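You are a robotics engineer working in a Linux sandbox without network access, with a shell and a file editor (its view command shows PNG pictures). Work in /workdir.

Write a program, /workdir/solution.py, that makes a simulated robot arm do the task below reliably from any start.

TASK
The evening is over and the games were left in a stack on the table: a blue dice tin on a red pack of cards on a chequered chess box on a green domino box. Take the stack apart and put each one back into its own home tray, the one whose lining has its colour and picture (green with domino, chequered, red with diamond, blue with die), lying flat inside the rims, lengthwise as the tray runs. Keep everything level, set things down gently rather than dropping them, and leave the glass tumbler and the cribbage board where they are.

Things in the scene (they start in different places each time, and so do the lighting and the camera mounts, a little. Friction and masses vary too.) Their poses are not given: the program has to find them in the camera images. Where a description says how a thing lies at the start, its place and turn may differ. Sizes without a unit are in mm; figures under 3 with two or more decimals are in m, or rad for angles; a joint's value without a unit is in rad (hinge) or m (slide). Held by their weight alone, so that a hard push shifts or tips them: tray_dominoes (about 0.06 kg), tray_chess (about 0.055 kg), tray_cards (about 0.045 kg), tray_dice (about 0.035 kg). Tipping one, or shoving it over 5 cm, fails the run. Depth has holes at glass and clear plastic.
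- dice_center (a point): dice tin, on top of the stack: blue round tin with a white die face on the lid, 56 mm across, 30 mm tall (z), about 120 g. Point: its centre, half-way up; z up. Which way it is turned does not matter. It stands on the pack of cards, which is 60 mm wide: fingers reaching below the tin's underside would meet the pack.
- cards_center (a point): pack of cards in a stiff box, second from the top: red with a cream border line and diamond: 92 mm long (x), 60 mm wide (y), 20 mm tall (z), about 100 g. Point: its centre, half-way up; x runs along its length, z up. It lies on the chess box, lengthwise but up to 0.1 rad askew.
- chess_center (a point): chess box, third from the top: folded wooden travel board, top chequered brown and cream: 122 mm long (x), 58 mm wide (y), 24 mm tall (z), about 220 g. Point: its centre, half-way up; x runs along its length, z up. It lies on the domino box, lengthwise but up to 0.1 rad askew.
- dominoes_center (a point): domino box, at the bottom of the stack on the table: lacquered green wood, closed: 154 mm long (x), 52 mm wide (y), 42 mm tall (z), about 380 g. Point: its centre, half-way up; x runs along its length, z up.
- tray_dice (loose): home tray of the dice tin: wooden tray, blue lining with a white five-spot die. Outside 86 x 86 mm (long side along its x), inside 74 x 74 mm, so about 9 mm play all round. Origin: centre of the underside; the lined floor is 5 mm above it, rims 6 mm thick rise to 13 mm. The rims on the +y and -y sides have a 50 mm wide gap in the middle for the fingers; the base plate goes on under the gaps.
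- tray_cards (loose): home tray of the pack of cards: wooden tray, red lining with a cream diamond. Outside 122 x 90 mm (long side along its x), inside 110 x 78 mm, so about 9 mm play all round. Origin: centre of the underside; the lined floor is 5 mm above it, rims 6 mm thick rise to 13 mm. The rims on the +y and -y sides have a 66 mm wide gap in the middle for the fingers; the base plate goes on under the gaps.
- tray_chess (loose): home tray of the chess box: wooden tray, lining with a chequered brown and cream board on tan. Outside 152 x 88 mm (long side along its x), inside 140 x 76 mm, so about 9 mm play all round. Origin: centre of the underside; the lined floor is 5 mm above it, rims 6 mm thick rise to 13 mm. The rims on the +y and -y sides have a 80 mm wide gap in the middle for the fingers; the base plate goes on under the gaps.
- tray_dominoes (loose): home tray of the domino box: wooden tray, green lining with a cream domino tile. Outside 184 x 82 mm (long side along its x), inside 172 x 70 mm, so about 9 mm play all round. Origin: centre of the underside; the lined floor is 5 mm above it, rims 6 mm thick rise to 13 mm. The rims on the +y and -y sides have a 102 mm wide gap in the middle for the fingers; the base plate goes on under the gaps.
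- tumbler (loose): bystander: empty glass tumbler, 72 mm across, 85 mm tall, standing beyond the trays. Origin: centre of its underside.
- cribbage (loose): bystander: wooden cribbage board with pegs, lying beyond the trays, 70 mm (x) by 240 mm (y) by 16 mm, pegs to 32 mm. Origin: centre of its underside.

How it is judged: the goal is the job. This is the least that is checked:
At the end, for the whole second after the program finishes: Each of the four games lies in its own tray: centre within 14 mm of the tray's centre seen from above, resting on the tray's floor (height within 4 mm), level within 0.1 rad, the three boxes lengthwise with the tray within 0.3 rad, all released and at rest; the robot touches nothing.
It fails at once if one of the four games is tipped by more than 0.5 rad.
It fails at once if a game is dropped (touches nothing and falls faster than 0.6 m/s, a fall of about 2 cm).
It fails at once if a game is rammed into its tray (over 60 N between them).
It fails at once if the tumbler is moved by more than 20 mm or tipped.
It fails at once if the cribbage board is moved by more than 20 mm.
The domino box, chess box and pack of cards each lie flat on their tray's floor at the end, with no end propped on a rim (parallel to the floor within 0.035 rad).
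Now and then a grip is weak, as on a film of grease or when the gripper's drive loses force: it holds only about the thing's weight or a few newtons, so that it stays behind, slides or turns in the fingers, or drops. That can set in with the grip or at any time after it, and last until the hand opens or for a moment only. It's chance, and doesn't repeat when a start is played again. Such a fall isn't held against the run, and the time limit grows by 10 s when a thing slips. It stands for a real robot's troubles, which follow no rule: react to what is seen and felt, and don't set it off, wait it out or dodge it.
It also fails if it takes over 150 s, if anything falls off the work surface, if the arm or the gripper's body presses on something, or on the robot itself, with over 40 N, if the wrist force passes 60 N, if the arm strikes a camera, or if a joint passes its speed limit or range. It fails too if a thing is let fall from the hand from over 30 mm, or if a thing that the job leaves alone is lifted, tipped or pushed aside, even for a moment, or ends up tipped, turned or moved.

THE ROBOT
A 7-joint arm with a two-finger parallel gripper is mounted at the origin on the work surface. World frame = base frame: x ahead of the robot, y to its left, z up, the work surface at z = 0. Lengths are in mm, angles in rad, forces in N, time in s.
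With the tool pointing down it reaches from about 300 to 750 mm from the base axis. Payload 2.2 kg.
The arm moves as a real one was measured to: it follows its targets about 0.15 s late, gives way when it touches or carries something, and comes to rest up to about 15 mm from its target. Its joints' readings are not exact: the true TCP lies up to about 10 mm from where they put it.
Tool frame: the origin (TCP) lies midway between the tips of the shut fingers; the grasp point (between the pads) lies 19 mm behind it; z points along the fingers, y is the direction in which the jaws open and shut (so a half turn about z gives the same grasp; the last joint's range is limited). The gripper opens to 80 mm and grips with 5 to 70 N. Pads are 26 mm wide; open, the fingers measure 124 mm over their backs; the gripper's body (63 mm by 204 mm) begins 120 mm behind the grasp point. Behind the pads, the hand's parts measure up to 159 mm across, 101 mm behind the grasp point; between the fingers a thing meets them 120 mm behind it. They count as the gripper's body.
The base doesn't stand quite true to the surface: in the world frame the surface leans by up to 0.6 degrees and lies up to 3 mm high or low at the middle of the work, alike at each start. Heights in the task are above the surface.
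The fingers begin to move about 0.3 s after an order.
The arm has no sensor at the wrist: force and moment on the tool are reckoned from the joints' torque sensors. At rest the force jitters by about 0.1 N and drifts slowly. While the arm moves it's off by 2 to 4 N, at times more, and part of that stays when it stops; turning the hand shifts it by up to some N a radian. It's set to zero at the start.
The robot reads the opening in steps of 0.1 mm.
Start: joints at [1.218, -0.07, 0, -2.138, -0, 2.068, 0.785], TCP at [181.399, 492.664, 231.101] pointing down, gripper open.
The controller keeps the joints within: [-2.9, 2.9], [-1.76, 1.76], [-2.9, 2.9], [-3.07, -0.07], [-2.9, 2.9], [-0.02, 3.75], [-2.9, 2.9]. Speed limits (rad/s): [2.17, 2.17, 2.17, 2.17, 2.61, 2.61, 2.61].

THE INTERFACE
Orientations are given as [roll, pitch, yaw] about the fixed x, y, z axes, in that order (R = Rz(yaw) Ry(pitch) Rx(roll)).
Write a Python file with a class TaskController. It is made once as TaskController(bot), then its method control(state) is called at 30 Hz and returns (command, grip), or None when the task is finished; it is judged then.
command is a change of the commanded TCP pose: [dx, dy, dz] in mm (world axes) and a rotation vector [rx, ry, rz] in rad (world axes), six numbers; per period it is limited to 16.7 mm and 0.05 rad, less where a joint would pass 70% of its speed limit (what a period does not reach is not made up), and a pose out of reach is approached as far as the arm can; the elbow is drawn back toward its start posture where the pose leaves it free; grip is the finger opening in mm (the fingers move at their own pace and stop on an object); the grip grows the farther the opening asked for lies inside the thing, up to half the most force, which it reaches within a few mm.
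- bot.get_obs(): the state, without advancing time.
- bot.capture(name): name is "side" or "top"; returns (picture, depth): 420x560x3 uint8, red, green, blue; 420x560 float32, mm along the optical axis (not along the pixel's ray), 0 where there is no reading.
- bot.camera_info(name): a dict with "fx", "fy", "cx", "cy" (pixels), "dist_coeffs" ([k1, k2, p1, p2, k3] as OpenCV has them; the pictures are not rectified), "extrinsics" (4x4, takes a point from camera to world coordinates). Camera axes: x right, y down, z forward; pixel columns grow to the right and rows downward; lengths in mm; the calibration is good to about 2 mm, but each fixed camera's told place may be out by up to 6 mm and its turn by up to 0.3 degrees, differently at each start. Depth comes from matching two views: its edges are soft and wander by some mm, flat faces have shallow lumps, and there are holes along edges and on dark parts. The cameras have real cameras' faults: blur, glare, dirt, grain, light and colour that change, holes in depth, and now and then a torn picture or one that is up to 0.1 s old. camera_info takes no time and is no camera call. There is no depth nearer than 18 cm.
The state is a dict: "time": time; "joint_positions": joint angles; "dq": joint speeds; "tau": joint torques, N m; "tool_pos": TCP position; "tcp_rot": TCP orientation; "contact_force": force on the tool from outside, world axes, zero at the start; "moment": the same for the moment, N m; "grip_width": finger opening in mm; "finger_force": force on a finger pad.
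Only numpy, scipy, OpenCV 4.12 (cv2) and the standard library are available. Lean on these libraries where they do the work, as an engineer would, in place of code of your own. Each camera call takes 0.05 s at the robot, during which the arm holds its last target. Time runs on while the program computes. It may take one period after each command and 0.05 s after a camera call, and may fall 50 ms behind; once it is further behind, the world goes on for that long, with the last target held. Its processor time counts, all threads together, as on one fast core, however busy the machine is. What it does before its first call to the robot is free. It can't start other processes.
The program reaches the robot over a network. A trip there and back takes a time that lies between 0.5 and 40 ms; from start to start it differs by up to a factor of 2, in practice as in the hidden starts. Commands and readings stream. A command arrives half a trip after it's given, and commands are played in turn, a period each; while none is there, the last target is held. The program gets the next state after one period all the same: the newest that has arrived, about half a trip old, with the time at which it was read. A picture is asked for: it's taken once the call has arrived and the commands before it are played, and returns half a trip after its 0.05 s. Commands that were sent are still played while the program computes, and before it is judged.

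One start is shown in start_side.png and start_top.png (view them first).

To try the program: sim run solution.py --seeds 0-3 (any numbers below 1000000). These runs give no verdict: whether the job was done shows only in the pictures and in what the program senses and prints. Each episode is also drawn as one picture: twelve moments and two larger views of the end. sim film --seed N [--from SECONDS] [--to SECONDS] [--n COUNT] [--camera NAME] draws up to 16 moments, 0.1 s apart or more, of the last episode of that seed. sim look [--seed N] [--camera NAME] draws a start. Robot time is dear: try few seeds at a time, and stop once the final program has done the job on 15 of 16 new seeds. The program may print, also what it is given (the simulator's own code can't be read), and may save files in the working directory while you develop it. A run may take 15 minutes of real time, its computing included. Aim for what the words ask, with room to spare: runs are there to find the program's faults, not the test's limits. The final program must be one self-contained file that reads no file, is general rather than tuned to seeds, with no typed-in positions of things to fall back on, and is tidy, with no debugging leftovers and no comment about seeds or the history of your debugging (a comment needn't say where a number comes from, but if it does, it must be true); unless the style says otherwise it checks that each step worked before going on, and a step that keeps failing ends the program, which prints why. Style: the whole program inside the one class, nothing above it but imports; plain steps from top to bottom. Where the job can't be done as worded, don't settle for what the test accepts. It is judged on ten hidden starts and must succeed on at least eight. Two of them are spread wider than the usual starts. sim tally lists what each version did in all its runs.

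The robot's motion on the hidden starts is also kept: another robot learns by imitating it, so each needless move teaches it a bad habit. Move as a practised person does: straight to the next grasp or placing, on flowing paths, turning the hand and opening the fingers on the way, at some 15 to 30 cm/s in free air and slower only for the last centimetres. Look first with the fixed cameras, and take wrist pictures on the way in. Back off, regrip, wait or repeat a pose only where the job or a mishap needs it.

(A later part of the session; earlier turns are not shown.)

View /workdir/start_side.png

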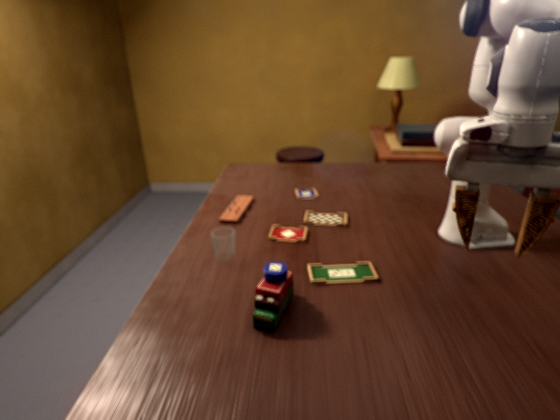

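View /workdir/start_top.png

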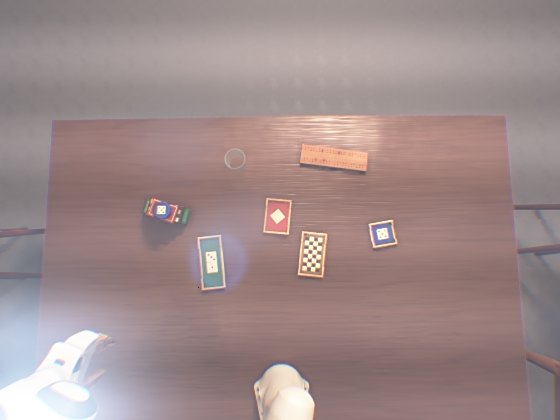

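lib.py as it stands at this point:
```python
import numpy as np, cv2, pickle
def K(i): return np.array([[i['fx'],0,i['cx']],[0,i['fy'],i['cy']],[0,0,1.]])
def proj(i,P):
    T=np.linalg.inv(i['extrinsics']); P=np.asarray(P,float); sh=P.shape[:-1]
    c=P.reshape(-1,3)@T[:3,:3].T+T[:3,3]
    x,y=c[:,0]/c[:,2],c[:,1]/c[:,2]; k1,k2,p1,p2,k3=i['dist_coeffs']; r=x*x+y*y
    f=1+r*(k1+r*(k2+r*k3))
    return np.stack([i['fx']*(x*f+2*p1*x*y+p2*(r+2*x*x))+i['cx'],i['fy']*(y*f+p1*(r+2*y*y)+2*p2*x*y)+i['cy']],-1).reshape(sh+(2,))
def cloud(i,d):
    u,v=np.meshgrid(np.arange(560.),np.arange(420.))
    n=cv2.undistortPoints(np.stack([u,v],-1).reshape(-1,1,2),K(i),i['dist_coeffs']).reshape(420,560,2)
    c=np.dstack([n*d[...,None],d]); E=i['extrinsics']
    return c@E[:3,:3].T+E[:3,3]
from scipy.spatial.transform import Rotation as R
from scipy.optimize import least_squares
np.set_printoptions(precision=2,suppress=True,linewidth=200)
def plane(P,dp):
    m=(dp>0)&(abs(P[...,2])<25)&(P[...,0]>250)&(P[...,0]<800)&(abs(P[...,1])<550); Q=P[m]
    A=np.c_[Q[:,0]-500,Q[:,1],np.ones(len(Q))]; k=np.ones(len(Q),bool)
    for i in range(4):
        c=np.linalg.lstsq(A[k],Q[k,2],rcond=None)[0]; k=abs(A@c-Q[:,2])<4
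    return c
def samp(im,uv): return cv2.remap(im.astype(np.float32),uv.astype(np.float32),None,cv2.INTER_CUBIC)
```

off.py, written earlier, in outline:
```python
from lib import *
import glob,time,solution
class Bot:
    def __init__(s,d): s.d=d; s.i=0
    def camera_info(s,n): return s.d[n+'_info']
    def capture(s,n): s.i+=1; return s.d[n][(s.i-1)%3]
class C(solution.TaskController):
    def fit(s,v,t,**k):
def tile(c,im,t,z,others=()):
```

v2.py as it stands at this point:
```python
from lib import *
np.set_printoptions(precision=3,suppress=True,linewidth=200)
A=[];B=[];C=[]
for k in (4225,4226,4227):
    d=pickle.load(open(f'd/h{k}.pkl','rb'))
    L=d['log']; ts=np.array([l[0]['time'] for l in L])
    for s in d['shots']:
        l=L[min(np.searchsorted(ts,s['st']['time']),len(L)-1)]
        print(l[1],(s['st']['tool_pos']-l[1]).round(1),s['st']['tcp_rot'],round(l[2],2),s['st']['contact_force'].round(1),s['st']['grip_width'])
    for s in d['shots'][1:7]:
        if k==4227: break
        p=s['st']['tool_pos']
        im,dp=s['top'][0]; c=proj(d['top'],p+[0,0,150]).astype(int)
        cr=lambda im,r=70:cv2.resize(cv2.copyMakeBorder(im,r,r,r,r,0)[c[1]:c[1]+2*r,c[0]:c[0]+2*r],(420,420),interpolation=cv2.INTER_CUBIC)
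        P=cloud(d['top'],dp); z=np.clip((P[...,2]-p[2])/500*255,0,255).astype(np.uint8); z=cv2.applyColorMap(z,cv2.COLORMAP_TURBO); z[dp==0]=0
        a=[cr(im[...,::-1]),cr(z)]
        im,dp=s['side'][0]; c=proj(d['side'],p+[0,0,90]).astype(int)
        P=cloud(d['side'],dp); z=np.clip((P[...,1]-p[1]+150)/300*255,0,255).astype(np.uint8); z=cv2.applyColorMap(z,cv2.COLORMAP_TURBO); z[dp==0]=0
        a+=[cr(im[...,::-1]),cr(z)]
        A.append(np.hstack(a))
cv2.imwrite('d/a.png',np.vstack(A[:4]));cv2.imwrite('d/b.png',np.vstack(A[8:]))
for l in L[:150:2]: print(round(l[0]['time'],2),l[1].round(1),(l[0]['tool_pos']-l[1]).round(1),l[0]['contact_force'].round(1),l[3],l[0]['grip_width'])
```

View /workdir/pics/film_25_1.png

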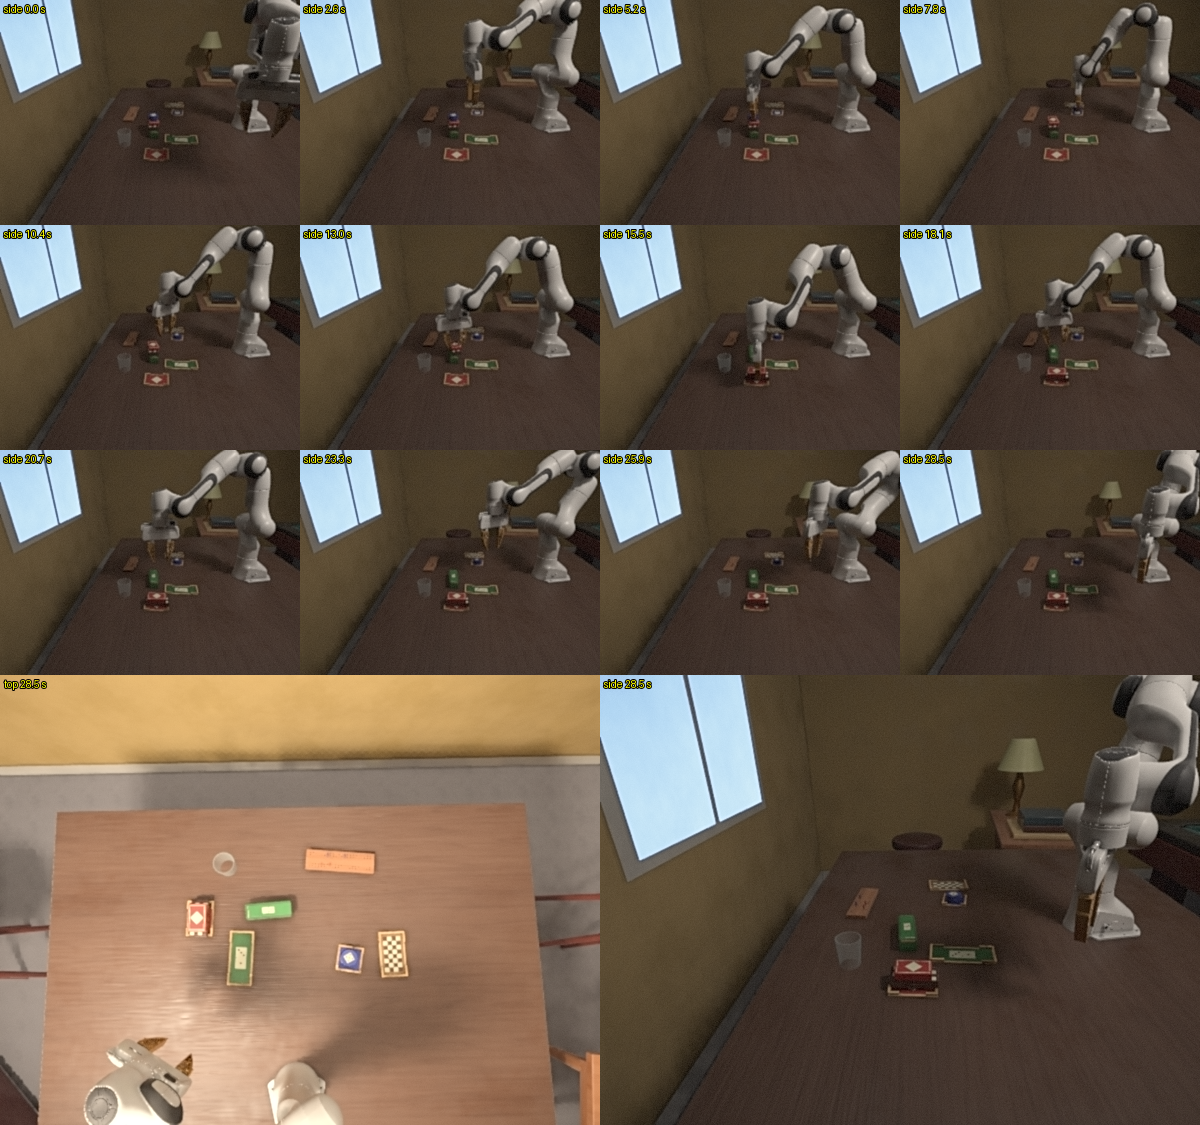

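```bash
cd /workdir; cat > v4.py <<'E'
from lib import *
from off import *
import sys
def load(k):
    d=pickle.load(open(f'd/r{k}.pkl','rb'))
    class B:
        i=-1
        def camera_info(s,n): return d['cam']
        def capture(s,n): s.i+=1; return d['pics'][s.i][:2]
    c=C(B()); c.out=[]; c.survey(); return d,c
if __name__=='__main__':
  A=[]
  from types import SimpleNamespace as N
  for k in sys.argv[1:]:
    d,c=load(k)
    for n,i,p0,base,r in d['fits'][8:]:
        if n[0]=='T': continue
        g=[g for g in c.games if g.name[:5]==n][0]; t=N(pose=p0 if r is None else r,size=g.size)
        o=mark(tile(c,d['pics'][i][0],t,base+g.size[2]),t); cv2.putText(o,f'{k} {n} {i} '+('None' if r is None else str((r-p0).round(1))),(2,12),0,.4,(0,255,255)); A.append(o)
  while len(A)%6: A.append(0*A[0])
  cv2.imwrite('d/a.png',np.vstack([np.hstack(A[i:i+6]) for i in range(0,len(A),6)]))
E
python3 v4.py 17205 17206
cat > v5.py <<'E'
from lib import *
A=[]
for k in (4225,4226,4227):
    d=pickle.load(open(f'd/h{k}.pkl','rb')); row=[]
    for s in [d['shots'][i] for i in (0,1,3,5,8,9)]:
        p=s['st']['tool_pos']; M=R.from_euler('xyz',s['st']['tcp_rot']).as_matrix()
        im=np.mean([a[0] for a in s['side']],0)
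        u,v=np.meshgrid(np.arange(-110,110,.75),np.arange(420,-30,-.75))
        e=p-d['side']['extrinsics'][:3,3]; e[2]=0; r=np.cross(e,[0,0,1]); r/=np.linalg.norm(r)
        ax=M[:,1] if abs(M[:,1]@r)>.7 else M[:,0]; ax=ax*np.sign(ax@r)
        o=samp(im,proj(d['side'],p+u[...,None]*ax-v[...,None]*M[:,2]))[...,::-1]; o=(o/np.percentile(o,97)).clip(0,1)**.7*255
        o=o.astype(np.uint8).copy(); cv2.line(o,(147,0),(147,600),(0,255,0)); cv2.line(o,(0,560),(300,560),(0,255,0)); row.append(o)
    A.append(np.hstack(row))
cv2.imwrite('d/b.png',np.vstack(A))
E
python3 v5.py; python3 - <<'E'
import pickle,numpy as np
np.set_printoptions(precision=2,suppress=True,linewidth=200)
d=pickle.load(open('/workdir/d/r17205.pkl','rb'))
for s in d['sight']: print(*s)
for k,v in d['rec'].items(): print(k,v)
E
```

View /workdir/d/a.png

View /workdir/d/b.png

```text
[ 468.01 -214.5 ] [4.83 0.76 0.6 ]
[ 465.41 -212.77] [4.7  0.84 3.35]
[ 584.79 -352.66] [ 4.86 -0.69 -0.39]
[ 585.3  -348.03] [ 5.11 -0.67  0.73]
[ 463.04 -218.48] [4.88 0.89 1.96]
[515.97 478.31] [ 7.72  4.11 -2.05]
[510.58 468.42] [ 9.01  6.04 -1.45]
[ 468.19 -223.69] [4.75 0.8  3.18]
[496.11  37.5 ] [ 5.99  1.67 -0.03]
[504.51  34.76] [6.72 1.4  0.28]
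[ 459.96 -221.47] [5.22 0.62 2.44]
[522.56 281.87] [ 6.81  3.79 -0.95]
[524.15 277.92] [ 7.73  2.76 -0.21]
[394.54  -2.99] [5.41 2.19 1.06]
[288.17  -1.  ] [3.87 1.81 1.1 ]
[295.33  -1.  ] [4.9  1.56 0.8 ]
dice tin {'pick': array([ 471.73, -212.48,   95.16,   -0.06,    0.  ,   -0.  ]), 'pose': array([ 472.7 , -213.63,    1.56]), 'tray': array([ 589.54, -348.12,   -0.06]), 'q': array([-0.12,  0.09, -0.31, -2.33,  0.05,  2.42,  0.37]), 'place': array([ 589.58, -348.32,   13.59,   -0.04,    0.  ,    0.  ]), 'seen': array([ 595.25, -340.  ,   -0.06])}
pack of cards {'pick': array([ 468.83, -217.85,   72.02,   -1.71,   -0.  ,   -0.01]), 'pose': array([ 471.2 , -219.63,    1.44]), 'tray': array([521.99, 476.59,  -0.23]), 'q': array([-0.33,  0.13, -0.11, -2.35,  0.02,  2.49,  2.04]), 'place': array([516.42, 470.54,  15.65,  -0.23,  -0.02,   0.02]), 'seen': array([514.52, 479.6 ,  -0.23])}
chess box {'pick': array([ 476.16, -222.94,   44.88,   -1.74,    0.  ,    0.  ]), 'pose': array([ 474.37, -223.39,    1.41]), 'tray': array([509.28,  36.57,  -0.35]), 'q': array([-0.24,  0.22, -0.2 , -2.32,  0.08,  2.53,  2.03]), 'place': array([510.49,  36.42,   8.48,  -0.35,  -0.  ,  -0.  ]), 'seen': array([508.71,  37.47,  -0.34])}
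domino box {'pick': array([ 467.94, -221.71,   13.92,    1.45,    0.01,    0.02]), 'pose': array([ 470.41, -222.89,    1.45]), 'tray': array([532.64, 283.72,   0.16]), 'q': array([-0.42,  0.28, -0.02, -2.33,  0.01,  2.59, -1.12]), 'place': array([530.94, 281.7 ,  21.14,   0.16,  -0.01,   0.01]), 'seen': array([535.25, 286.47,   0.18])}
```

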